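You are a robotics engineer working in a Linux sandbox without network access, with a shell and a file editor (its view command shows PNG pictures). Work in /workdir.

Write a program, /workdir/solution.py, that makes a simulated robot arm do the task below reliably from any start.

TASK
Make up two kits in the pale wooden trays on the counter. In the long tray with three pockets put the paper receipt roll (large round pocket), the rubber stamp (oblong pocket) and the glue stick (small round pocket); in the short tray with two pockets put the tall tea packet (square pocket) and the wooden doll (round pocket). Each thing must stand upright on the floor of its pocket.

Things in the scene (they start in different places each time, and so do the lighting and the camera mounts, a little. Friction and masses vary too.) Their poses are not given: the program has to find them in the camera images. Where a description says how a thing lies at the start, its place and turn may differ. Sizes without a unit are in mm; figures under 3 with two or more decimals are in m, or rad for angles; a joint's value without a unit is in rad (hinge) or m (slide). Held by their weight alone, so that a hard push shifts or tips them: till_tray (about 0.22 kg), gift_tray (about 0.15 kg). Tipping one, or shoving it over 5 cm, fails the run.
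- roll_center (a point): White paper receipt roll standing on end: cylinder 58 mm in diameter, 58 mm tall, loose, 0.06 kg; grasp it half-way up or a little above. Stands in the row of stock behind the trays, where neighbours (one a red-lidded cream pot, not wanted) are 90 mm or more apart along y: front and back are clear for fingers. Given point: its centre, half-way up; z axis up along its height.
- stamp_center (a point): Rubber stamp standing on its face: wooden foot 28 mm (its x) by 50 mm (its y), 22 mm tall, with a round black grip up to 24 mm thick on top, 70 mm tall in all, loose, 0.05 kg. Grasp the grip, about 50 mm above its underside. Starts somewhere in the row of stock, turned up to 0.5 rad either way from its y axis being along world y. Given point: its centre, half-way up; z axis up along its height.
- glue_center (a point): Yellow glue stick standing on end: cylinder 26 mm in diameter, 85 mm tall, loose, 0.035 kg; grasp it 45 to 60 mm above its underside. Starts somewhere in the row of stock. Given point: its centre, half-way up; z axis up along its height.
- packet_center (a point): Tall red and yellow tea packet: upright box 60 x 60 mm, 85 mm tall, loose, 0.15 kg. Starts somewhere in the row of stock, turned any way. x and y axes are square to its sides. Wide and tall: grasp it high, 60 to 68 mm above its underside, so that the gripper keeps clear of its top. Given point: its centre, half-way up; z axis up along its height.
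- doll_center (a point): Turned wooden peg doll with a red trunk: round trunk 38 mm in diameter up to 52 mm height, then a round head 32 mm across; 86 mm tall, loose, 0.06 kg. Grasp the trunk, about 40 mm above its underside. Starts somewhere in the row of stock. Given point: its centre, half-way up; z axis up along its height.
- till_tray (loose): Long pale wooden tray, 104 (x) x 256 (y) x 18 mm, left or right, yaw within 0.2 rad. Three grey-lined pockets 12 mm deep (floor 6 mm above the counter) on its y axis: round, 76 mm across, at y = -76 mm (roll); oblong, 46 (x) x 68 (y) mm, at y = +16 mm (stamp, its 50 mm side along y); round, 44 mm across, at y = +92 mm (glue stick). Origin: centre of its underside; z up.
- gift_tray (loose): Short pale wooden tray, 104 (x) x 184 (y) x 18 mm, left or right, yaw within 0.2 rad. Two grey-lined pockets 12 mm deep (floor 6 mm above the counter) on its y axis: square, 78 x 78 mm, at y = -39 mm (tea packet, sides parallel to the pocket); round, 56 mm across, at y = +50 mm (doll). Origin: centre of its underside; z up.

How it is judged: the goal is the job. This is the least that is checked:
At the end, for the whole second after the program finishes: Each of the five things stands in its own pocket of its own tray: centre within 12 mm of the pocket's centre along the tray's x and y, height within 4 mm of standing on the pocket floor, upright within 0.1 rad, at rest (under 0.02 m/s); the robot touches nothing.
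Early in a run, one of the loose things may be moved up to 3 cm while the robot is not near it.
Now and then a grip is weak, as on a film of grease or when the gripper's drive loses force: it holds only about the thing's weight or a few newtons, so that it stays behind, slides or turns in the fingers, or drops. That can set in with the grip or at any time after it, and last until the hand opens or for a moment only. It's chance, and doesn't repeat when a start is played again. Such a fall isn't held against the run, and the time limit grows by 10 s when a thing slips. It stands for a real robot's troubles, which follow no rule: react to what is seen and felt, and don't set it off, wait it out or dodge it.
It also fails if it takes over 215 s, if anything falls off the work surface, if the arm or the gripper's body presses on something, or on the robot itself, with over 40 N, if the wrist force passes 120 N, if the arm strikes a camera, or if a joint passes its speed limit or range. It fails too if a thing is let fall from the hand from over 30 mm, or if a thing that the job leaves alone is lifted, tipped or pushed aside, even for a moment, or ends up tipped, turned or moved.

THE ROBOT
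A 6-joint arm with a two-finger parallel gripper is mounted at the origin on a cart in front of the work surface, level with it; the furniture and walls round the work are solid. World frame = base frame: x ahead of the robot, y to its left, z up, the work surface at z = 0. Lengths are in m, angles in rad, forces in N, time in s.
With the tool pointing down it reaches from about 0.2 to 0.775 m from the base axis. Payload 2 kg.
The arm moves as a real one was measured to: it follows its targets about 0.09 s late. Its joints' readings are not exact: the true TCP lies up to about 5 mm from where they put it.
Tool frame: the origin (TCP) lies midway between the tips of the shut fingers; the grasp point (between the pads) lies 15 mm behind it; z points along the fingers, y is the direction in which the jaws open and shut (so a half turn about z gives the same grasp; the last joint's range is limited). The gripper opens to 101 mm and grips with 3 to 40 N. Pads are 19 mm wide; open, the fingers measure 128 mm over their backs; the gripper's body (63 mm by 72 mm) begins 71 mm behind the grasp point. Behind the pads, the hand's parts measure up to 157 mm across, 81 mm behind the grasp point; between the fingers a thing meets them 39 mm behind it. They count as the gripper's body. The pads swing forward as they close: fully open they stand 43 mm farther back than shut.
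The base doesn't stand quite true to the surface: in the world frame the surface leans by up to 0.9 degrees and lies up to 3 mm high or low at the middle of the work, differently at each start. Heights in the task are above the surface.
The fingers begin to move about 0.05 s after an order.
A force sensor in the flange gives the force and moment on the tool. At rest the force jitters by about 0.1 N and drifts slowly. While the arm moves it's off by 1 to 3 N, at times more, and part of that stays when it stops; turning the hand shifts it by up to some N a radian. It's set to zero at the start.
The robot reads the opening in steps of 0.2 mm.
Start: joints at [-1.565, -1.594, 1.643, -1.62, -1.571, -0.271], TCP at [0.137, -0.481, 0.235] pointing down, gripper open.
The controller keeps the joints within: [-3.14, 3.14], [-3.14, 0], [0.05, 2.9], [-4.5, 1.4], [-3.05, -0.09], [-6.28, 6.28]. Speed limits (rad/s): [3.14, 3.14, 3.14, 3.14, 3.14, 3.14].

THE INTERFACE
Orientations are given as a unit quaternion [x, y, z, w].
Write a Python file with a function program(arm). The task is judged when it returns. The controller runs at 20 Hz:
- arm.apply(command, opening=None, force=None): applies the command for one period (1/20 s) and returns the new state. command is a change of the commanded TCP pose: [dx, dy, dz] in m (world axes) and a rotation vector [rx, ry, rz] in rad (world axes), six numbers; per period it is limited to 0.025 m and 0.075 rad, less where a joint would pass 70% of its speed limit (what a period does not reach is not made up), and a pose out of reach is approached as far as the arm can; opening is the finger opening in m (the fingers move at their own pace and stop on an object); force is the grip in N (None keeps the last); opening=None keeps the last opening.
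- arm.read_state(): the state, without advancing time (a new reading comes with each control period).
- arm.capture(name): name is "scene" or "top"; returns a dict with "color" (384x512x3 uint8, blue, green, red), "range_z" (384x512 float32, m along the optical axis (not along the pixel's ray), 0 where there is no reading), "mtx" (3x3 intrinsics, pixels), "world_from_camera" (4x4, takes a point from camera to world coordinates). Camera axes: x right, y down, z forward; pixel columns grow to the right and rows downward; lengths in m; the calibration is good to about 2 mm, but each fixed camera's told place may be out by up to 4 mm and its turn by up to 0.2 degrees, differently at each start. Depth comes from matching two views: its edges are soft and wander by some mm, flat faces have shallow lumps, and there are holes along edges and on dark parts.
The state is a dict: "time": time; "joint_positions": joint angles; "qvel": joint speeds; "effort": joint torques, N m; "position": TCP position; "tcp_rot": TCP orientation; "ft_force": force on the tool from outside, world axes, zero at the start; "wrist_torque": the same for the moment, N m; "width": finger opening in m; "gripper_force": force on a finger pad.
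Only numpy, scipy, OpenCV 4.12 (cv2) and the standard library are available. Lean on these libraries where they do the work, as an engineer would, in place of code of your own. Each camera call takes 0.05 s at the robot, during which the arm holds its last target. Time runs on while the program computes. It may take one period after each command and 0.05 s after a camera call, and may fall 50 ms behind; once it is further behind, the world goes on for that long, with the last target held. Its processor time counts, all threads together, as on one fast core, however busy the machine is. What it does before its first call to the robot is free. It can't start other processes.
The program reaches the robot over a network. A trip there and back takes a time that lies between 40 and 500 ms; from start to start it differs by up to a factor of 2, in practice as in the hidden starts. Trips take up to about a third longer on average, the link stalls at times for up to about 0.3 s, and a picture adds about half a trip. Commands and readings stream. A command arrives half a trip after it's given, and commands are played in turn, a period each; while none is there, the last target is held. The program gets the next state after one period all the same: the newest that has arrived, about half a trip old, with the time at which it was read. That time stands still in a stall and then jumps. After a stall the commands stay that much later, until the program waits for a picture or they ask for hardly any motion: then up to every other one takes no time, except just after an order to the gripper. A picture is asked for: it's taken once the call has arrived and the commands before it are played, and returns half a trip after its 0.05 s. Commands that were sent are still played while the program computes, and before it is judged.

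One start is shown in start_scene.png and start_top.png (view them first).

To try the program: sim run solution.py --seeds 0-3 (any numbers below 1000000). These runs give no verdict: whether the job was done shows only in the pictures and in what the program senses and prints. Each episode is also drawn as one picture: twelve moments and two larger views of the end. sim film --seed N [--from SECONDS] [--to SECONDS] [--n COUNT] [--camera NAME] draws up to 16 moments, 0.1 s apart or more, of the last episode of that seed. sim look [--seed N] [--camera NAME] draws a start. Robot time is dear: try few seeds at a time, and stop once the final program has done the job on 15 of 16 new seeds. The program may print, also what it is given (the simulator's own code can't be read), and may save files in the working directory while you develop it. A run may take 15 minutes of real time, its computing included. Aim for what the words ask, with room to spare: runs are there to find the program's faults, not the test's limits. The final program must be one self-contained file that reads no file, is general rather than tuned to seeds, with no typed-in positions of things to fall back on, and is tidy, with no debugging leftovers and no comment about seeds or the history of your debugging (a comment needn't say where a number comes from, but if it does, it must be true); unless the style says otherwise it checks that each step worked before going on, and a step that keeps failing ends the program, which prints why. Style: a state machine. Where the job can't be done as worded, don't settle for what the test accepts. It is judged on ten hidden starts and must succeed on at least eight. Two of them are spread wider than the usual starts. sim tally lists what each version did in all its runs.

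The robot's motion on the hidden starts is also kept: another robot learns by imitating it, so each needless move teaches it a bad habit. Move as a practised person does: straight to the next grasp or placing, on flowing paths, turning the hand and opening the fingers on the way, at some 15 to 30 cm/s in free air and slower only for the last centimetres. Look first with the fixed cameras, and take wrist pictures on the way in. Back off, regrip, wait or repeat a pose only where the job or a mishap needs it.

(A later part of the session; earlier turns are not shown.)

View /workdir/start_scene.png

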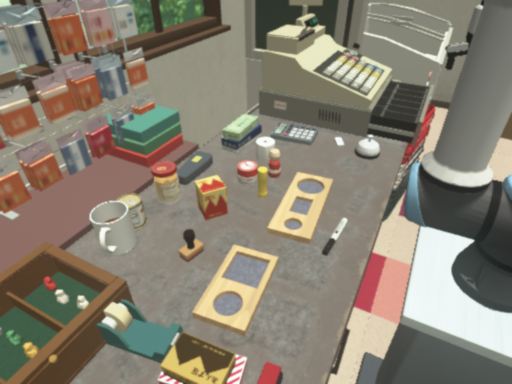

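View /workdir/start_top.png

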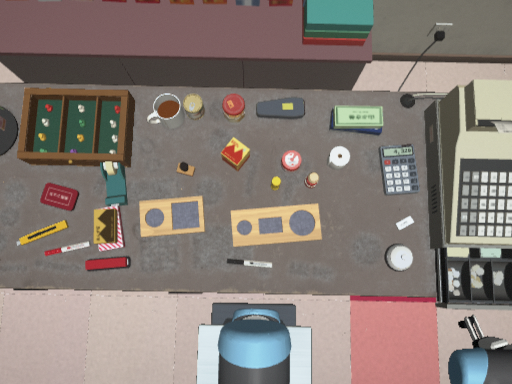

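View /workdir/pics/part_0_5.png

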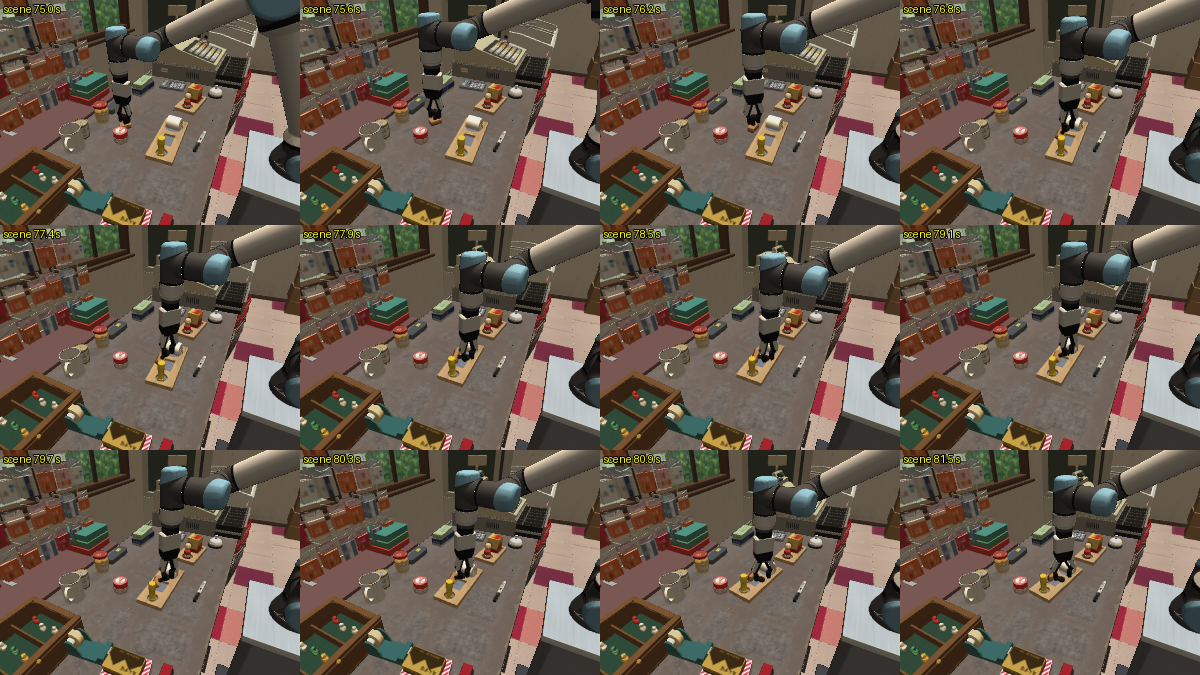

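```bash
cd /workdir; rm -f data/r28498614.pkl data/r28509964.pkl; ls . src; cat src/c_vision.py src/e_world.py
```

```bash
cd /workdir; cat src/d_robot.py src/f_plan.py; cat rec.py
```

```text
.:
base.py
data
dev.py
drop.py
dv.py
ed.py
grab.py
mk.sh
pics
pl.py
rec.py
src
start_scene.png
start_top.png
t1.py
t2.py
t3.py
t4.py
t5.py
t6.py
t7.py
t8.py
t9.py
t_col.py
v.py
v2.py

src:
a_head.py
b_models.py
c_vision.py
d_robot.py
e_world.py
f_plan.py
g_job.py
h_log.py
# ------------------------------------------------------------------ seeing

Fit = namedtuple("Fit", "pose quality support")  # support: number of edge points found

COUNTER_TINT = np.array([0.93, 1.0, 1.08])  # blue, green, red of the counter under neutral light
ON_SURFACE = np.array([0.03, 0.03, 1e-5, 1e-5, 1e-5, 0.3])  # spreads of position and turn for a fit
STANDING = 0.6  # a thing tilted more than this counts as lying
ANYHOW = np.array([0.02, 0.02, 0.008, 0.3, 0.3, 0.3])
GONE, GOOD, SURE = 0.4, 0.52, 0.72  # qualities of a fit


def in_work_area(points):
    return np.all((points[..., :2] > WORK_LOW) & (points[..., :2] < WORK_HIGH), axis=-1)


class Camera:
    """A fixed camera, levelled and white-balanced on the counter in its first picture."""

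    def __init__(self, picture):
        self.matrix = np.asarray(picture["mtx"], float)
        self.told = told = np.asarray(picture["world_from_camera"], float)
        rows, columns = np.indices(picture["range_z"].shape)
        self.rays = (np.dstack([columns, rows, np.ones_like(rows)]) @ inverse(self.matrix).T).astype(np.float32)

        points = moved(told, self.rays[::2, ::2] * picture["range_z"][::2, ::2, None])
        flat = in_work_area(points) & (np.abs(points[..., 2]) < 20 * MM)
        points, colours = points[flat], picture["color"][::2, ::2][flat]
        middle = np.r_[(WORK_LOW + WORK_HIGH) / 2, 0]
        design = np.c_[points[:, :2] - middle[:2], np.ones(len(points))]
        on_plane = np.ones(len(points), bool)
        for tolerance in np.array([10, 7, 5, 4, 4, 4]) * MM:
            slope_x, slope_y, height = plane = np.linalg.lstsq(design[on_plane], points[on_plane, 2])[0]
            on_plane = np.abs(points[:, 2] - design @ plane) < tolerance
        self.pose = about(middle, (-slope_y, slope_x, 0)) @ pose_of(-height * UP) @ told
        self.gain = (COUNTER_TINT / np.median(colours[on_plane], axis=0)).astype(np.float32)


class View:
    """One picture, with its pixels sorted into colours."""

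    def __init__(self, camera, picture):
        self.camera = camera
        self.depth = np.where(picture["range_z"] > 0, picture["range_z"], np.float32(9))
        self.nearest = cv2.erode(self.depth, np.ones((5, 5), np.uint8))
        blue, green, red = (c * g + np.float32(0.01) for c, g in zip(cv2.split(picture["color"]), camera.gain))
        warm, cool = red / green, blue / green
        self.paint = np.zeros(green.shape, np.uint8)
        for colour, pixels in (
                (RED, (warm > 2) | (warm > 1.45) & (cool > 0.7)),
                (YELLOW, (cool < np.where(warm < 1.2, 0.72, 0.56)) & (warm < 1.45) & (green > 0.4)),
                (WOOD, (cool > 0.5) & (cool < 0.86) & (warm > 1.04) & (warm < 1.6) & (green > 0.65)),
                (PALE, (cool > 0.65) & (cool < 0.97) & (warm > 0.96) & (warm < 1.2) & (green > 1.15)),
                (WHITE, (cool > 0.82) & (warm < 1.15) & (green > 1.4)),
                (GREY, (cool > 0.8) & (warm < 1.15) & (green > 0.7)),
                (BLACK, (warm < 1.35) & (green < 0.65))):
            self.paint |= pixels * np.uint8(colour)
        self.tones = cv2.merge([green, 2 * (red - green), 2 * (green - blue)])

    @property
    def eye(self):
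        return self.camera.pose[:3, 3]

    @cached_property
    def points(self):
        return cv2.transform(self.camera.rays * self.depth[..., None], self.camera.pose[:3])

    @cached_property
    def contrast(self):
        """Edge strength from 0 to 1, widened so that a coarse search cannot step over it."""
        steps = cv2.morphologyEx(self.tones, cv2.MORPH_GRADIENT, np.ones((3, 3), np.uint8))
        return np.minimum(cv2.transform(steps, np.ones((1, 3))) / 0.6, 1)

    def project(self, points):
        local = moved(self.camera.matrix @ inverse(self.camera.pose)[:3], points)
        return local[..., :2] / local[..., 2:], local[..., 2]

    def lookup(self, points):
        """Index into the flattened picture and depth of each point."""
        pixels, depth = self.project(points)
        rows, columns = self.depth.shape
        u, v = np.rint(np.moveaxis(pixels, -1, 0)).astype(int)
        return v.clip(0, rows - 1) * columns + u.clip(0, columns - 1), depth

    def in_sight(self, points, bodies):
        """Which points none of the bodies, given as (shape, pose), hides."""
        clear = np.ones(len(points), bool)
        for shape, pose in bodies:
            back = inverse(pose)
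            clear &= ~shape.hides(moved(back, points), moved(back, self.eye))
        return clear

    def outline(self, shape, pose, blockers=()):
        """Points and directions of the edges that the shape would show."""
        point, direction, front, back = shape.edges.swapaxes(0, 1)
        sight = moved(inverse(pose), self.eye) - point
        shown = (np.sum(front * sight, 1) > 0) & (np.sum(back * sight, 1) <= 0)
        points, directions = moved(pose, point[shown]), direction[shown] @ pose[:3, :3].T
        clear = self.in_sight(points, [(shape, pose), *blockers])
        return points[clear], directions[clear]

    def skin(self, shape, pose, blockers=()):
        """Points and colours of the surface that the shape would show, evenly spread in the picture."""
        facing = np.sum(unit(moved(inverse(pose), self.eye) - shape.skin) * shape.normals, 1)
        shown = facing > np.random.default_rng(0).uniform(0.15, 0.8, len(facing))
        points = moved(pose, shape.skin[shown])
        clear = self.in_sight(points, [(shape, pose), *blockers])
        return points[clear], shape.paint[shown][clear]

    def agreement(self, points, paint):
        """Along the last axis: how many points show their colour and depth, and how many are in sight."""
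        index, depth = self.lookup(points)
        seen = self.depth.flat[index] > np.maximum(depth.min(-1, keepdims=True, initial=9), depth - 0.05) - 25 * MM
        right = (self.paint.flat[index] & paint > 0) & (self.nearest.flat[index] < depth + 12 * MM)
        return np.sum(right & seen, -1), np.sum(seen, -1)

    def share_in_sight(self, shape, pose, blockers):
        seen = self.agreement(*self.skin(shape, pose, blockers))[1]
        return seen / max(len(self.skin(shape, pose)[0]), 1)

    def edge_offsets(self, points, directions, window):
        """For each edge point in sight: pixels to the picture's edge, its weight, and pixels per metre."""
        index, depth = self.lookup(points)
        seen = self.nearest.flat[index] > depth - 45 * MM
        points, directions, depth = points[seen], directions[seen], depth[seen]
        if not len(points):
            return points, np.zeros(0), np.zeros(0), points
        pixels = self.project(points)[0]
        slopes = (self.project(points[:, None] + 0.1 * MM * np.eye(3))[0] - pixels[:, None]) / (0.1 * MM)
        across = unit(np.einsum("nk,nkj->nj", directions, slopes))[:, ::-1] * [1, -1]
        steps = np.arange(-8, 8.1, 0.5)
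        line = (pixels[:, None] + steps[:, None] * across[:, None]).astype(np.float32)
        tones = cv2.remap(self.tones, line, None, cv2.INTER_CUBIC)
        change = norm(tones[:, 4:] - tones[:, :-4], axis=2)
        before, peak, after = change[:, :-2], change[:, 1:-1], change[:, 2:]
        strength = np.where((peak >= before) & (peak > after), np.clip((peak - 0.06) / 0.3, 0, 1), 0)
        offset = steps[3:-3] + 0.25 * (after - before) / np.maximum(2 * peak - before - after, 1e-6)
        weight = strength * np.exp(-0.5 * (np.clip(offset, -9, 9) / window) ** 2)
        best = np.arange(len(points)), weight.argmax(1)
        return points, offset[best].clip(-9, 9), weight[best], np.einsum("nkj,nj->nk", slopes, across)


def fit(shape, start, views, spread=ON_SURFACE, blockers=(), frame=None, windows=(3, 2.5, 2, 1.5, 1, 1)):
    """Draw the shape's edges onto those in the pictures.

    spread says how far it may shift along and turn about the axes of frame (default: at its centre).
    """
    frame = pose_of(moved(start, shape.centre)) if frame is None else frame
    change, pose = np.zeros(6), start
    for step, window in enumerate(windows):
        if step % 2 == 0:
            outlines, outlined = [view.outline(shape, pose, blockers) for view in views], pose
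        since = pose @ inverse(outlined)
        found = [view.edge_offsets(moved(since, points), directions, window)
                 for view, (points, directions) in zip(views, outlines)]
        points, offset, weight, slopes = (np.concatenate(column) for column in zip(*found))
        slopes = slopes @ frame[:3, :3]
        jacobian = np.c_[slopes, np.cross(moved(inverse(frame), points) - change[:3], slopes)]
        change += np.linalg.solve(jacobian.T * weight @ jacobian + np.diag(spread ** -2.0),
                                  jacobian.T @ (weight * offset) - change / spread ** 2)
        pose = frame @ pose_of(change[:3], change[3:]) @ inverse(frame) @ start
    right, seen = np.sum([view.agreement(*view.skin(shape, pose, blockers)) for view in views], axis=0)
    return Fit(pose, right / (seen + 2) * np.sqrt(weight.sum() / (len(weight) + 2)), weight.sum())


def scan(shape, poses, shifts, views, keep):
    """Try each pose at each shift; return the best few that lie apart."""
    scores = []
    for pose in poses:
        right = seen = contrast = 0
        for view in views:
            points, paint = view.skin(shape, pose)
            stride = len(points) // 50 + 1
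            counts = view.agreement(points[::stride] + shifts[:, None], paint[::stride])
            right, seen = right + counts[0], seen + counts[1]
            rim = view.outline(shape, pose)[0]
            index = view.lookup(rim[::len(rim) // 30 + 1] + shifts[:, None])[0]
            contrast = contrast + view.contrast.flat[index].mean(1)
        scores.append(right / (seen + 8) * (contrast / len(views) + 0.3))
    scores, best = np.array(scores), []
    turns = Rotation.from_matrix([pose[:3, :3] for pose in poses])
    for _ in range(keep):
        which, where = np.unravel_index(scores.argmax(), scores.shape)
        best.append((scores[which, where], pose_of(shifts[where]) @ poses[which]))
        alike = (turns * turns[which].inv()).magnitude() < 0.7
        scores[np.ix_(alike, norm(shifts - shifts[where], axis=1) < 20 * MM)] = 0
    return best


def standing_poses(name):
    if name in TRAYS:
        yaws = np.arange(-0.4, 0.41, 0.1)
    else:
        symmetry = THINGS[name].symmetry
        yaws = np.arange(-np.pi / symmetry, np.pi / symmetry, np.pi / 12) if symmetry else [0]
    return [pose_of(rotvec=yaw * UP) for yaw in yaws]


def laid_down(shape, yaw, spin=0.0, tilt=np.pi / 2):
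    """The shape tipped over at the origin, its top pointing along the yaw."""
    pose = pose_of(rotvec=yaw * UP) @ pose_of(rotvec=(0, tilt, 0)) @ pose_of(-shape.centre, spin * UP)
    return pose_of(-moved(pose, shape.corners)[:, 2].min() * UP) @ pose


def search(name, poses, views, allowed, spread=ON_SURFACE, blockers=(), scan_views=None):
    """Fits of the poses, all equally high, anywhere on the counter where allowed(points) says."""
    shape, scan_views = SHAPES[name], scan_views or views
    height = moved(poses[0], shape.corners)[:, 2].max()
    colours = np.bitwise_or.reduce(shape.paint) & (255 - GREY)
    spots = np.vstack([view.points[(view.paint & colours > 0) & (view.points[..., 2] < height + 15 * MM)
                                   & (view.points[..., 2] > max(height - 30 * MM, 5 * MM))] for view in scan_views])
    spots = spots[in_work_area(spots)]
    spots = spots[allowed(spots)]
    cell = 8 * MM if name in TRAYS else 5 * MM
    grid = np.zeros(np.rint((WORK_HIGH - WORK_LOW) / cell).astype(int) + 1, np.uint8)
    grid[tuple(np.rint((spots[:, :2] - WORK_LOW) / cell).astype(int).T)] = 1
    grid = ndimage.binary_fill_holes(cv2.morphologyEx(grid, cv2.MORPH_CLOSE, np.ones((3, 3), np.uint8)))
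    if name in TRAYS:
        grid = ndimage.binary_erosion(grid, iterations=4)
    elif tilt_of(poses[0]) > 0:
        grid = ndimage.binary_dilation(grid, iterations=2)
    places = np.c_[np.argwhere(grid) * cell + WORK_LOW, np.zeros(grid.sum())]
    if not len(places):
        return []
    middle = np.median(places, axis=0)
    starts = scan(shape, [pose_of(middle) @ pose for pose in poses], places - middle, scan_views, keep=4)
    fits = [fit(shape, start, views, spread, blockers) for score, start in starts if score >= 0.7 * starts[0][0]]
    return [found._replace(quality=found.quality * min(1, found.support / 60)) for found in fits]


def simplest(plain, other):
    """The plainer explanation, unless the other fits clearly better."""
    return other if other.quality > plain.quality + 0.05 else plain


def best_of(fits):
    return max(fits, key=lambda found: found.quality, default=Fit(None, 0, 0))


# ------------------------------------------------------------------ what is where

MAP_LOW, MAP_SIZE, CELL = np.array([0.0, -0.8]), (260, 400), 4 * MM
AMPLE = 6 * CELL  # the largest clearance that is told apart


def cells_of(points):
    return np.rint((points[..., :2] - MAP_LOW) / CELL).astype(int).clip(0, np.array(MAP_SIZE) - 1)


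class Terrain:
    """Heights of everything that is in the way, widened by 0, 1, 2 ... cells."""

    def __init__(self, clutter, bodies):
        heights = clutter.copy()
        for shape, pose in bodies:
            layer = np.zeros_like(heights)
            reliefs = [moved(pose, corners) for corners in shape.reliefs]
            if not isinstance(shape, TrayShape):
                reliefs.sort(key=lambda corners: corners[:, 2].max())
            for corners in reliefs:
                cv2.fillConvexPoly(layer, cv2.convexHull(cells_of(corners)[:, ::-1].astype(np.int32)),
                                   corners[:, 2].max())
            np.maximum(heights, layer, out=heights)
        self.layers = np.array([cv2.dilate(heights, cv2.getStructuringElement(cv2.MORPH_ELLIPSE, (2 * r + 1,) * 2))
                                for r in range(round(AMPLE / CELL) + 1)])

    def clearance(self, tools, points, headroom):
        """For each tool pose, the sideways gap between its points and anything less than headroom below."""
        points = points @ tools[:, :3, :3].swapaxes(1, 2) + tools[:, None, :3, 3]
        x, y = np.moveaxis(cells_of(points), -1, 0)
        free = points[..., 2] - np.reshape(headroom, (-1, 1)) > self.layers[:, x, y]
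        return (free.all(2).sum(0) - 1) * CELL

    def height_at(self, points):
        return self.layers[(-1, *cells_of(points).T)]

    def admits_arm(self, tool):
        joints = wrist_joints(tool)
        if joints is None:
            return False
        housings = (joints[:, None] + lattice(*[[-0.06, 0, 0.06]] * 2, [-0.07])).reshape(-1, 3)
        return self.clearance(np.eye(4)[None], housings, 20 * MM)[0] >= AMPLE


class World:
    """Poses of the trays and things, and a height map of all the rest."""

    def __init__(self, robot):
        self.robot = robot
        pictures = {name: robot.capture(name) for name in ("top", "scene")}
        self.cameras = {name: Camera(picture) for name, picture in pictures.items()}
        top, scene = (View(self.cameras[name], picture) for name, picture in pictures.items())
        self.poses, self.lost = {}, set()
        for name in TRAYS:
            self.discover(name, [top])
        self.align(top, scene)
        for name in THINGS:
            self.discover(name, [top, scene])
        self.fixtures = self.clutter = self.map_clutter(top)
        self.seen_at = dict.fromkeys(SHAPES, -np.inf)

    def discover(self, name, views):
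        fits = search(name, standing_poses(name), views, self.unclaimed, blockers=self.bodies(), scan_views=views[:1])
        found = best_of(fits)
        log("start", name, found, [f.quality for f in fits if norm((f.pose - found.pose)[:3, 3]) > .02])
        if found.quality < GOOD:
            raise Stuck(f"cannot see the {name}")
        self.poses[name] = found.pose

    def unclaimed(self, points):
        free = np.ones(len(points), bool)
        for shape, pose in self.bodies():
            near = norm(points - moved(pose, shape.centre), axis=1) < shape.radius + 6 * MM
            free[near] &= shape.distance(moved(inverse(pose), points[near])) > 6 * MM
        return free

    def align(self, top, scene):
        """Move both cameras half-way towards each other's account of where the trays are."""
        by_top, by_scene = [], []
        for name, shape in TRAYS.items():
            shifts = lattice(*[np.arange(-18, 19, 3) * MM] * 2, [0])
            found = fit(shape, scan(shape, [self.poses[name]], shifts, [scene], keep=1)[0][1], [scene])
            log("align", name, found, self.poses[name])
            if found.quality > GOOD:
                by_top.append(moved(self.poses[name], shape.corners))
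                by_scene.append(moved(found.pose, shape.corners))
        if not by_top:
            raise Stuck("the two cameras do not agree on the trays")
        by_top, by_scene = np.vstack(by_top), np.vstack(by_scene)
        centre = by_top.mean(0)
        turn = Rotation.align_vectors(by_scene - by_scene.mean(0), by_top - centre)[0].as_rotvec() * UP
        half = pose_of((by_scene.mean(0) - centre) / 2) @ about(centre, turn / 2)
        top.camera.pose, scene.camera.pose = half @ top.camera.pose, inverse(half) @ scene.camera.pose
        del top.points
        self.poses = {name: half @ pose for name, pose in self.poses.items()}
        errors = np.array([camera.pose @ inverse(camera.told) for camera in self.cameras.values()])
        self.robot.counter_from_arm = pose_of(errors[:, :3, 3].mean(0),
                                              Rotation.from_matrix(errors[:, :3, :3]).mean().as_rotvec())

    def map_clutter(self, top, ceiling=np.inf):
        """Heights of what the top camera sees besides the known bodies and whatever is above the ceiling."""
        covered = (top.points[..., 2] > ceiling).astype(np.uint8)
        for shape, pose in [*self.bodies(), self.robot.body()]:
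            pixels = np.rint(top.project(moved(pose, shape.corners))[0]).astype(np.int32)
            cv2.fillConvexPoly(covered, cv2.convexHull(pixels), 1)
        uncovered = cv2.dilate(covered, np.ones((11, 11), np.uint8)) == 0
        points = top.points[uncovered & (top.points[..., 0] > 0.24) & (top.points[..., 2] > 10 * MM)]
        heights = np.zeros(MAP_SIZE, np.float32)
        np.maximum.at(heights, tuple(cells_of(points).T), points[:, 2])
        return cv2.medianBlur(heights, 3)

    def bodies(self, without=None):
        return [(SHAPES[name], pose) for name, pose in self.poses.items() if name != without and name not in self.lost]

    def blockers(self, name):
        return [self.robot.body(), *self.bodies(name)]

    def terrain(self, without=None):
        return Terrain(self.clutter, self.bodies(without))

    def look(self, camera):
        return View(self.cameras[camera], self.robot.capture(camera))

    def pocket(self, name):
        thing = THINGS[name]
        return self.poses[thing.tray] @ pose_of((0, thing.pocket_y, POCKET_FLOOR))

    def seated(self, name):
        pose = inverse(self.pocket(name)) @ self.poses[name]
        offset = moved(pose, SHAPES[name].centre) - SHAPES[name].centre
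        return np.all(np.abs(offset) < np.array([11, 11, 6]) * MM) and tilt_of(pose) < 0.1

    def track(self, name, views):
        """Follow a tray or thing that may have been shifted; False if it is hidden or lost."""
        shape, old, blockers = SHAPES[name], self.poses[name], self.blockers(name)
        shares = [view.share_in_sight(shape, old, blockers) for view in views]
        views = [view for view, share in zip(views, shares) if share > 0.45]
        if not views:
            log("hidden", name, shares)
            return False
        found = fit(shape, old, views, blockers=blockers, windows=(2, 1.5, 1))
        if name in TRAYS or found.quality < SURE:
            start = scan(shape, [old], lattice(*[np.arange(-40, 41, 4) * MM] * 2, [0]), views, keep=1)[0][1]
            if found.quality < GOOD or norm((start - found.pose)[:3, 3]) > 5 * MM:
                found = simplest(found, fit(shape, start, views, blockers=blockers))
        if name in THINGS and found.quality < SURE:
            leaning = fit(shape, found.pose, views, ANYHOW, blockers)
            if leaning.quality > found.quality + 0.08 and tilt_of(inverse(old) @ leaning.pose) > 0.15:
                found = Fit(leaning.pose, 0, 0)  # it has tipped: that takes a clear view from both cameras
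        log("track", name, found, old, shares)
        if found.quality < GOOD:
            if found.quality < GONE and max(shares) > 0.7:
                self.lost.add(name)
            return False
        self.lost.discard(name)
        self.seen_at[name] = self.robot.state["time"]
        shift = norm(moved(found.pose, shape.centre) - moved(old, shape.centre))
        if name in TRAYS or shift > 3 * MM or tilt_of(old) > STANDING:
            self.poses[name] = found.pose
        return True

    def update(self, views, without=None):
        for name in SHAPES:
            if name != without:
                self.track(name, views)
        if views[0].camera is self.cameras["top"]:
            self.clutter = np.maximum(self.fixtures, self.map_clutter(views[0], ceiling=0.12))

    def in_hand(self, name, views):
        """The pose of the held thing, which may have slid down or turned between the pads."""
        thing, expected, tool = THINGS[name], self.poses[name], self.robot.tool
        shape, blockers = thing.shape, self.blockers(name)
        views = [view for view in views if view.share_in_sight(shape, expected, blockers) > 0.25]
        if not views:
            log("in hand hidden")
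            return expected
        pads = moved(tool, -(15 * MM + pad_setback(thing.width)) * UP)
        frame = pose_of(pads, np.arctan2(tool[1, 1], tool[0, 1]) * UP)  # x along the jaws, z up
        play = 0.0015 if len(views) == 1 else 0.005  # one view cannot tell height from distance
        firm = fit(shape, expected, views, np.array([0.003, play, play, 1e-5, 1e-5, 0.03]), blockers, frame)
        shift = moved(firm.pose, shape.centre) - moved(expected, shape.centre)
        log("in hand", name, firm, expected, len(views))
        displaced = len(views) == 1 and norm(shift[1:]) > 5 * MM
        if displaced or firm.quality < SURE:
            slides = np.outer(np.arange(-45, 11, 3) * MM, UP)
            turns = [about(pads, angle * frame[:3, 0]) @ expected for angle in np.arange(-0.9, 0.91, 0.15)]
            slid, swung = (
                best_of(fit(shape, start, views, np.array([0.003, play / 3, 0.01, swing, 1e-5, 0.03]), blockers, frame)
                        for _, start in scan(shape, poses, slides, views, keep))
                for poses, swing, keep in (([expected], 1e-5, 1), (turns, 0.2, 2)))
            log("  slid", slid, expected, "swung", swung, expected)
            loose = simplest(slid, swung)
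            if loose.quality > max(GOOD, firm.quality + (-0.04 if displaced else 0.05)):
                print(f"the {name} has shifted in the fingers")
                return loose.pose
        if firm.quality < GOOD:
            return expected
        return firm.pose if len(views) > 1 else pose_of(-shift[2] * UP) @ firm.pose

    def find(self, name, views):
        """Search the counter for a lost tray or thing; a thing may stand, lean or lie."""
        shape, blockers, fixtures = SHAPES[name], self.blockers(name), Terrain(self.fixtures, [])

        def allowed(points):
            return self.unclaimed(points) & (points[:, 2] > fixtures.height_at(points) + 5 * MM)

        if name in TRAYS:
            found = best_of(search(name, standing_poses(name), views[:1], self.unclaimed))
        else:
            fits = search(name, standing_poses(name), views, allowed, ANYHOW, blockers)
            for level in (0, 14 * MM):
                lying = [pose_of(level * UP) @ laid_down(shape, yaw) for yaw in np.arange(24) * np.pi / 12]
                fits += search(name, lying, views, allowed, ANYHOW, blockers)
            for f in fits: log("  cand", name, f)
            found = best_of(f for f in fits if allowed(moved(f.pose, shape.skin)).mean() > 0.4
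                            and moved(f.pose, shape.corners)[:, 2].min() > -6 * MM)
            if found.quality > GOOD:
                found = self.settle(name, found, views)
        log("found", name, found)
        if found.quality > (GOOD + SURE) / 2:
            self.poses[name], self.seen_at[name] = found.pose, self.robot.state["time"]
            self.lost.remove(name)

    def settle(self, name, found, views):
        """Set a nearly upright find square on its support; decide which end of a lying one is its top."""
        shape, blockers = SHAPES[name], self.blockers(name)
        centre, axis = moved(found.pose, shape.centre), found.pose[:3, 2]
        if tilt_of(found.pose) < 0.15:
            level = min((0, POCKET_FLOOR, TRAY_HEIGHT), key=lambda z: abs(z - found.pose[2, 3]))
            upright = pose_of(np.r_[centre[:2], level], yaw_of(found.pose) * UP)
            return simplest(fit(shape, upright, views, blockers=blockers), found)
        if tilt_of(found.pose) < STANDING:
            return found
        end_for_end = about(centre, np.pi * found.pose[:3, 0]) @ found.pose
        ends = [fit(shape, start, views, ANYHOW, blockers, windows=(2, 1.5, 1, 0.7, 0.5, 0.5))
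                for start in (found.pose, end_for_end)]
        log("  ends", *ends)
        if axis @ (centre - self.poses[name][:3, 3]) < 0:
            ends.reverse()  # where the ends look alike, the top has toppled away from where it was last
        return found._replace(pose=simplest(*ends).pose)
```

```text
# ------------------------------------------------------------------ the robot

FULL_OPENING = 101 * MM
HAND_DOWN = np.array([[0.0, -1, 0], [-1, 0, 0], [0, 0, -1]])  # fingers down, jaws along x
FREE_SPEED, CARRY_SPEED, ACCELERATION = 0.28, 0.22, 0.8
OPENING_CHANGE = 0.3  # share of a path after which the fingers take their next opening
TURN_RADIUS = 0.25  # a turn of one radian takes as long as a move of this length


def pad_setback(opening):
    """How far behind the TCP the finger tips stand; they swing on links of about 55 mm."""
    return 55 * MM * (0.998 - np.sqrt(1 - (0.058 + opening / (110 * MM)) ** 2))


@lru_cache
def hand_parts(opening_mm):
    """Corners of the pads, finger links and body in the tool frame."""
    half, tip = opening_mm / 2, -pad_setback(opening_mm * MM) / MM
    parts = []
    for side in (-1, 1):
        parts.append(lattice([-9.5, 9.5], [side * half, side * (half + 13.5)], [tip, tip - 32]))
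        link = [(half + 2, tip - 32), (half + 16, tip - 32), (half + 28, tip - 53), (36, -125), (10, -86)]
        parts.append(np.array([(x, side * y, z) for x in (-15, 15) for y, z in link]))
    parts.append(lattice([-16, 16], [-36, 36], [-86, -125]))
    parts.append(lattice([-32, 32], [-36, 36], [-110, -233]))
    return [part * MM for part in parts]


@lru_cache
def hand_solid(opening_mm):
    return Solid(hand_parts(opening_mm))


@lru_cache
def hand_points(opening_mm):
    """Samples of the hand, close enough together that nothing on the counter fits between them."""
    points = []
    for part in hand_parts(opening_mm):
        first, second = np.triu_indices(len(part), 1)
        points += [part[first] + share * (part[second] - part[first]) for share in np.linspace(0, 1, 5)]
    points = np.vstack(points)
    cell = np.where(points[:, 2:] > -pad_setback(opening_mm * MM) - 33 * MM, 8 * MM, 20 * MM)
    return points[np.unique(np.c_[np.floor(points / cell), cell], axis=0, return_index=True)[1]]


def attitude_of(tool):
    """The hand's turn as (lean about x, lean about y, yaw), all zero for HAND_DOWN."""
    lean = lean_of(-tool[:3, 2])
    return np.r_[lean[:2], yaw_of(pose_of(rotvec=-lean)[:3, :3] @ tool[:3, :3] @ HAND_DOWN.T)]


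def tool_poses(positions, attitudes):
    poses = np.tile(np.eye(4), (len(positions), 1, 1))
    turns = Rotation.from_rotvec(attitudes * [1, 1, 0]) * Rotation.from_rotvec(attitudes * UP)
    poses[:, :3, :3], poses[:, :3, 3] = turns.as_matrix() @ HAND_DOWN, positions
    return poses


def wrist_joints(tool):
    """Centres of the three wrist housings, or None if the arm would be stretched out or folded up."""
    hand = tool[:3, 2]
    wrist = tool[:3, 3] - 0.333 * hand
    radius = norm(wrist[:2])
    if radius < 0.24:
        return None
    heading = np.arctan2(wrist[1], wrist[0]) - np.arcsin(0.133 / radius)
    left = np.array([-np.sin(heading), np.cos(heading), 0])
    middle = wrist - 0.1 * unit(np.cross(hand, left))
    forearm_end = middle - 0.133 * left
    return np.array([wrist, middle, forearm_end]) if 0.25 < norm(forearm_end - 0.1625 * UP) < 0.79 else None


def smoothstep(share):
    share = np.clip(share, 0, 1)
    return share * share * (3 - 2 * share)


def arc(start, end, height, rise, run):
    """Tool poses up from start, across at the height and down onto end, turning on the way.

    Each corner is rounded over `rise` vertically and `run` horizontally.
    """
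    a, b = start[:3, 3], end[:3, 3]
    over_a, over_b = np.r_[a[:2], max(height, a[2])], np.r_[b[:2], max(height, b[2])]
    across = unit(over_b - over_a) * min(run, norm(over_b - over_a) / 2)
    leave, arrive = over_a - min(rise, over_a[2] - a[2]) * UP, over_b - min(rise, over_b[2] - b[2]) * UP
    share = np.linspace(0, 1, 20)[:, None]
    corners = [(1 - share) ** 2 * p + 2 * share * (1 - share) * q + share ** 2 * r
               for p, q, r in ((leave, over_a, over_a + across), (over_b - across, over_b, arrive))]
    knots = np.vstack([a, *corners, b])
    length = np.r_[0, np.cumsum(norm(np.diff(knots, axis=0), axis=1) + 1e-9)]
    samples = np.linspace(0, length[-1], 120)
    positions = np.column_stack([np.interp(samples, length, column) for column in knots.T])
    turned_share = smoothstep((samples - length[4]) / (length[-5] - length[4]))[:, None]
    return tool_poses(positions, attitude_of(start) + turned_share * (attitude_of(end) - attitude_of(start)))


def line(start, end):
    share = np.linspace(0, 1, 30)[:, None]
    return tool_poses(start[:3, 3] + share * (end - start)[:3, 3],
                      attitude_of(start) + share * (attitude_of(end) - attitude_of(start)))


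def descent(start, end):
    """Tool poses from start down to end that are in line with it over the last part."""
    drop = (start - end)[2, 3]
    if drop < 20 * MM:
        return arc(start, end, end[2, 3] + 25 * MM, 10 * MM, 10 * MM)
    share = np.linspace(0, 1, 30)[:, None]
    in_line = smoothstep(share * drop / (drop - 13 * MM))
    return tool_poses(start[:3, 3] + (end - start)[:3, 3] * np.c_[in_line, in_line, share],
                      attitude_of(start) + in_line * (attitude_of(end) - attitude_of(start)))


def timed(path, top_speed, first_speed, last_speed):
    """Positions, rotations and share of the path done for each period, slow near either end."""
    positions, turns = path[:, :3, 3], Rotation.from_matrix(path[:, :3, :3])
    steps = np.diff(positions, axis=0)
    lengths = np.maximum(norm(steps, axis=1), (turns[1:] * turns[:-1].inv()).magnitude() * TURN_RADIUS) + 1e-7
    done = np.r_[0, np.cumsum(lengths)]
    bend = np.r_[0, norm(np.diff(steps / lengths[:, None], axis=0), axis=1) / lengths[1:], 0]
    limit = np.minimum.reduce([np.sqrt(2 * ACCELERATION / (bend + 1e-6)).clip(0.05, top_speed),
                               first_speed + 6 * done, last_speed + 4 * (done[-1] - done)])
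    limit[[0, -1]] = 0
    speed = np.sqrt((limit ** 2 + 2 * ACCELERATION * np.abs(done[:, None] - done)).min(1))
    times = np.r_[0, np.cumsum(2 * lengths / (speed[1:] + speed[:-1]))]
    ticks = np.linspace(0, times[-1], int(times[-1] / PERIOD) + 2)[1:]
    ticks = np.convolve(np.r_[0, 0, ticks, ticks[-1], ticks[-1]], [0.25, 0.5, 0.25], "valid").clip(0, times[-1])
    return (np.column_stack([np.interp(ticks, times, column) for column in positions.T]),
            Slerp(times, turns)(ticks).as_matrix(), np.interp(ticks, times, done / done[-1]))


class Robot:
    """The arm, commanded in the counter frame."""

    def __init__(self, arm):
        self.arm = arm
        self.state = arm.read_state()
        self.target = self.reading()  # last commanded pose, in the arm's own terms
        self.opening = FULL_OPENING
        self.counter_from_arm = np.eye(4)

    def reading(self):
        return pose_of(self.state["position"], Rotation.from_quat(self.state["tcp_rot"]).as_rotvec())

    @property
    def tool(self):
        return self.counter_from_arm @ self.target

    @property
    def width(self):
        return self.state["width"]

    @property
    def pad_force(self):
        return self.state["gripper_force"]

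    def body(self):
        return hand_solid(round(self.width / MM)), self.tool

    def hold(self, periods=1, opening=None, force=None):
        self.opening = self.opening if opening is None else opening
        for _ in range(periods):
            self.state = self.arm.apply(np.zeros(6), self.opening, force)

    def wait_until(self, condition, timeout=1.5):
        for _ in range(round(timeout / PERIOD)):
            if condition():
                return True
            self.hold()
        return condition()

    def follow(self, path, speed=FREE_SPEED, first_speed=0.08, last_speed=0.04, opening=None, alarm=lambda: False):
        """Run along the path, changing the opening on the way; False if the alarm stopped it."""
        pose, arm_from_counter = np.eye(4), inverse(self.counter_from_arm)
        for pose[:3, 3], pose[:3, :3], share in zip(*timed(path, speed, first_speed, last_speed)):
            if opening is not None and share > OPENING_CHANGE:
                self.opening = opening
            goal = arm_from_counter @ pose
            step = np.r_[(goal - self.target)[:3, 3], turn_between(self.target, goal)]
            self.send(step)
            if alarm():
                for braking in range(int(norm(step[:3]) / (3 * MM))):
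                    self.send(step * 0.6 ** (braking + 1))
                return False
        return True

    def send(self, step):
        self.state = self.arm.apply(step, self.opening)
        self.target = pose_of(step[:3]) @ about(self.target[:3, 3], step[3:]) @ self.target

    def lag(self):
        """How far the arm is reported to be from its target."""
        reading = self.reading()
        return norm((reading - self.target)[:3, 3]) + 0.1 * norm(turn_between(reading, self.target))

    def capture(self, name):
        picture = self.arm.capture(name)
        self.state = self.arm.read_state()
        if self.lag() > 3 * MM and np.abs(self.state["qvel"]).max() < 0.01:
            self.target = self.reading()  # the controller cut a command short
        return picture


# ------------------------------------------------------------------ planning

# grip: the tool's pose in the thing's frame.  width: of the thing there.  goal: its pose when set down.
Plan = namedtuple("Plan", "grip width opening goal into_pocket")

MAX_LEAN = np.radians(62)
APPROACH_GAP, RELEASE_GAP = 34 * MM, 22 * MM  # how much wider than the thing the fingers open


def grip_at(height, spin, pitch, width, roll=0.0):
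    """The tool's pose in a thing's frame with the middle of the pads on its axis."""
    down = np.eye(4)
    down[:3, :3] = HAND_DOWN
    return (pose_of(height * UP, spin * UP) @ pose_of(rotvec=(pitch, 0, 0)) @ down
            @ pose_of((15 * MM + pad_setback(width)) * UP, roll * UP))


def grips_for(name, pose, terrain):
    """Pairs of grip and width by which the thing can be taken as it stands or lies."""
    thing = THINGS[name]
    shape, boxy = thing.shape, thing.symmetry == 4
    if tilt_of(pose) < STANDING:
        spins = np.arange(4) * np.pi / 2 if boxy else np.arange(24) * np.pi / 12 - yaw_of(pose)
        return [(grip_at(thing.grasp_height, spin, 0, thing.width), thing.width) for spin in spins]

    level = np.arctan2(pose[2, 1], pose[2, 0]) + np.pi / 2
    spins = (np.round(level / (np.pi / 2)) * np.pi / 2 if boxy else level) + np.array([0, np.pi])
    heights = {thing.grasp_height, min(thing.grasp_height + 10 * MM, shape.height - 17 * MM)}
    across = [(grip_at(height, spin, pitch, thing.width), thing.width)
              for height, spin, pitch in lattice(sorted(heights), spins, np.radians(np.arange(-180, 180, 10)))]
    end_to_end = [(grip_at(shape.centre[2], spins[0], pitch, shape.height, roll), shape.height)
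                  for pitch, roll in lattice(*[[-np.pi / 2, np.pi / 2]] * 2)]
    grips = []
    for grip, width in across + end_to_end:
        tool = pose @ grip
        if -tool[2, 2] < np.cos(MAX_LEAN) or abs(tool[2, 1]) > 0.4:
            continue
        # Draw back until the finger tips clear the ground and a wide thing stays out of the links.
        corners = moved(inverse(grip), shape.corners)
        deepest = corners[np.abs(corners[:, 1]) > 22 * MM, 2].min(initial=0)
        for back in np.arange(max(0, -deepest - pad_setback(width) - 37 * MM), 19 * MM, 3 * MM):
            drawn = grip @ pose_of(-back * UP)
            if room_for_hand(terrain, pose @ drawn, width, width + RELEASE_GAP) >= CELL:
                if back < 15 * MM + 9 * MM * np.hypot(*tool[:2, 2]) - 2 * MM:
                    grips.append((drawn, width))
                break
    return grips


def room_for_hand(terrain, tool, *openings):
    return min(terrain.clearance(tool[None], hand_points(round(min(opening, FULL_OPENING) / MM)), 3 * MM)[0]
               for opening in openings)


def pocket_goals(world, name, terrain):
    """The ways the thing fits its pocket; none while something else is in it."""
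    thing, pocket = THINGS[name], world.pocket(name)
    if terrain.clearance(pocket[None], thing.shape.skin, -14 * MM)[0] < 0:
        return []
    count = thing.symmetry or 24
    first = 0 if thing.symmetry else yaw_of(world.poses[name]) - yaw_of(pocket)
    return [pocket @ pose_of(rotvec=(first + 2 * np.pi * k / count) * UP) for k in range(count)]


def staging_goals(world, name, terrain):
    """Free places nearby from which the next grasp can take a stray thing to its pocket."""
    shape, pose = SHAPES[name], world.poses[name]
    spots = lattice(np.arange(0.42, 0.65, 0.03), np.arange(-0.27, 0.28, 0.03), [0])
    around = lattice(*[np.arange(-40, 41, 20) * MM] * 2, [10 * MM])
    spots = spots[terrain.clearance(np.array([pose_of(spot) for spot in spots]), around, 0) >= AMPLE]
    spots = spots[np.argsort(norm(spots - pose[:3, 3], axis=1))[:4]]
    if tilt_of(pose) < STANDING:
        return [pose_of(spot, yaw_of(pose) * UP) for spot in spots]
    spin = np.pi - np.arctan2(pose[2, 1], pose[2, 0])
    if THINGS[name].symmetry:
        spin = np.round(spin / (np.pi / 2)) * np.pi / 2
    return [pose_of(spot) @ laid_down(shape, yaw, spin) for spot in spots for yaw in (-1.3, -0.6, 0, 0.6, 1.3)]


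def plan_transfer(world, name, goals_of):
    """The grasp and goal that need least turning and leave most room; None if there is none."""
    pose, terrain = world.poses[name], world.terrain(name)
    now = attitude_of(world.robot.tool)

    def crowding(tool, width, gap):
        room = room_for_hand(terrain, tool, width, width + gap)
        return 4 * (1 - room / AMPLE) ** 2 if room >= CELL and terrain.admits_arm(tool) else np.inf

    def awkwardness(attitude):
        return 0.6 * abs(attitude[2]) + 2 * norm(attitude[:2]) ** 2

    picks = []
    for grip, width in grips_for(name, pose, terrain):
        attitude = attitude_of(pose @ grip)
        cost, gap = min((crowding(pose @ grip, width, gap) + 0.4 * (gap < APPROACH_GAP), gap)
                        for gap in (APPROACH_GAP, RELEASE_GAP))
        cost += 0.4 * norm(attitude - now) + awkwardness(attitude) + 1.5 * (width != THINGS[name].width)
        picks.append((cost, attitude, Plan(grip, width, min(width + gap, FULL_OPENING), None, goals_of is pocket_goals)))

    goals = goals_of(world, name, terrain)
    best_cost, best = np.inf, None
    for pick_cost, attitude, plan in sorted(picks, key=lambda pick: pick[0]):
        if pick_cost >= best_cost:
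            break
        for goal in goals:
            tool = goal @ plan.grip
            if -tool[2, 2] < np.cos(MAX_LEAN):
                continue
            placing = attitude_of(tool)
            cost = pick_cost + 0.6 * norm(placing - attitude) + awkwardness(placing)
            if cost < best_cost:
                cost += crowding(tool, plan.width, RELEASE_GAP)
            if cost < best_cost:
                best_cost, best = cost, plan._replace(goal=goal)
    return best


def plan_arc(terrain, start, end, points, later_points=None, headroom=20 * MM):
    """The lowest, roundest arc along which the points, fixed to the tool, clear the terrain."""
    later_points = points if later_points is None else later_points
    gap_start, gap_end = (max(0, terrain.clearance(tool[None], samples, -15 * MM)[0] - CELL)
                          for tool, samples in ((start, points), (end, later_points)))
    lowest = max(min(start[2, 3], end[2, 3]) + 30 * MM, end[2, 3] + 8 * MM)
    for height in np.arange(lowest, lowest + 0.2, 12 * MM):
        for rise, run in ((0.08, 0.12), (0.05, 0.06), (0.03, 0.03)):
            path = arc(start, end, height, rise, run)
            tools = path[::3]
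            from_start, from_end = (norm((tools - tool)[:, :2, 3], axis=1)
                                    + 0.03 * norm((tools - tool)[:, :3, :3], axis=(1, 2)) for tool in (start, end))
            away = np.minimum(from_start, from_end)
            need = np.minimum(gap_start + 0.3 * from_start, gap_end + 0.3 * from_end).clip(0, 4 * CELL) // CELL * CELL
            share = np.linspace(0, 1, len(tools))
            checks = ((points, share < OPENING_CHANGE + 0.3), (later_points, share > OPENING_CHANGE))
            if all(np.all((terrain.clearance(tools, samples, np.minimum(headroom, 0.6 * away)) > need - MM)
                          | (away < 3 * MM) | ~stretch) for samples, stretch in checks):
                return path
    return path


def best_order(world, names):
    """The order that travels least, carries over nothing and keeps the pockets in view."""
    at = {name: world.poses[name][:2, 3] for name in names}
    to = {name: world.pocket(name)[:2, 3] for name in names}

    def passes(start, end, point, margin):
        share = np.clip((point - start) @ (end - start) / max(norm(end - start) ** 2, 1e-9), 0, 1)
        return norm(start + share * (end - start) - point) < margin

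    eye = world.cameras["scene"].pose[:2, 3]
    before = {}  # cost of doing the first before the second
    for a, b in permutations(names, 2):
        margin = (THINGS[a].width + THINGS[b].width) / 2
        before[a, b] = (0.3 * passes(at[a], to[a], at[b], margin + 0.03)
                        + 0.3 * passes(at[b], to[b], to[a], margin + 0.03)
                        + 0.1 * passes(at[a], at[a] + 0.13 * unit(eye - at[a]), at[b], margin)
                        + 0.1 * passes(to[b], to[b] + 0.11 * unit(eye - to[b]), to[a], margin))
    travel = {(a, b): norm(to[a] - at[b]) for a, b in before}
    first = {name: norm(world.robot.tool[:2, 3] - at[name]) for name in names}
    return min(permutations(names),
               key=lambda order: sum(first[name] for name in order[:1]) + sum(travel[pair] for pair in zip(order, order[1:]))
               + sum(before[pair] for pair in combinations(order, 2)))



import pickle as _pk, time as _tm, traceback as _tb
_inner=program
class _Rec:
    def __init__(s,arm): s.arm=arm; s.log=[]
    def read_state(s):
        r=s.arm.read_state(); s.log.append(('state',r)); return r
    def apply(s,c,opening=None,force=None):
        r=s.arm.apply(c,opening,force); s.log.append(('apply',r,np.array(c),opening,force)); return r
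    def capture(s,n):
        p=s.arm.capture(n); s.log.append(('pic',s.arm.read_state(),n,p)); return p
def program(arm):
    np.set_printoptions(precision=3,suppress=True,linewidth=200)
    r=_Rec(arm)
    try: _inner(_wrap(r) if '_wrap' in globals() else r)
    except Exception: print(_tb.format_exc())
    f='data/r%d.pkl'%(_tm.time_ns()//10**6%10**8); _pk.dump(r.log,open(f,'wb')); print('LOG',f)
```

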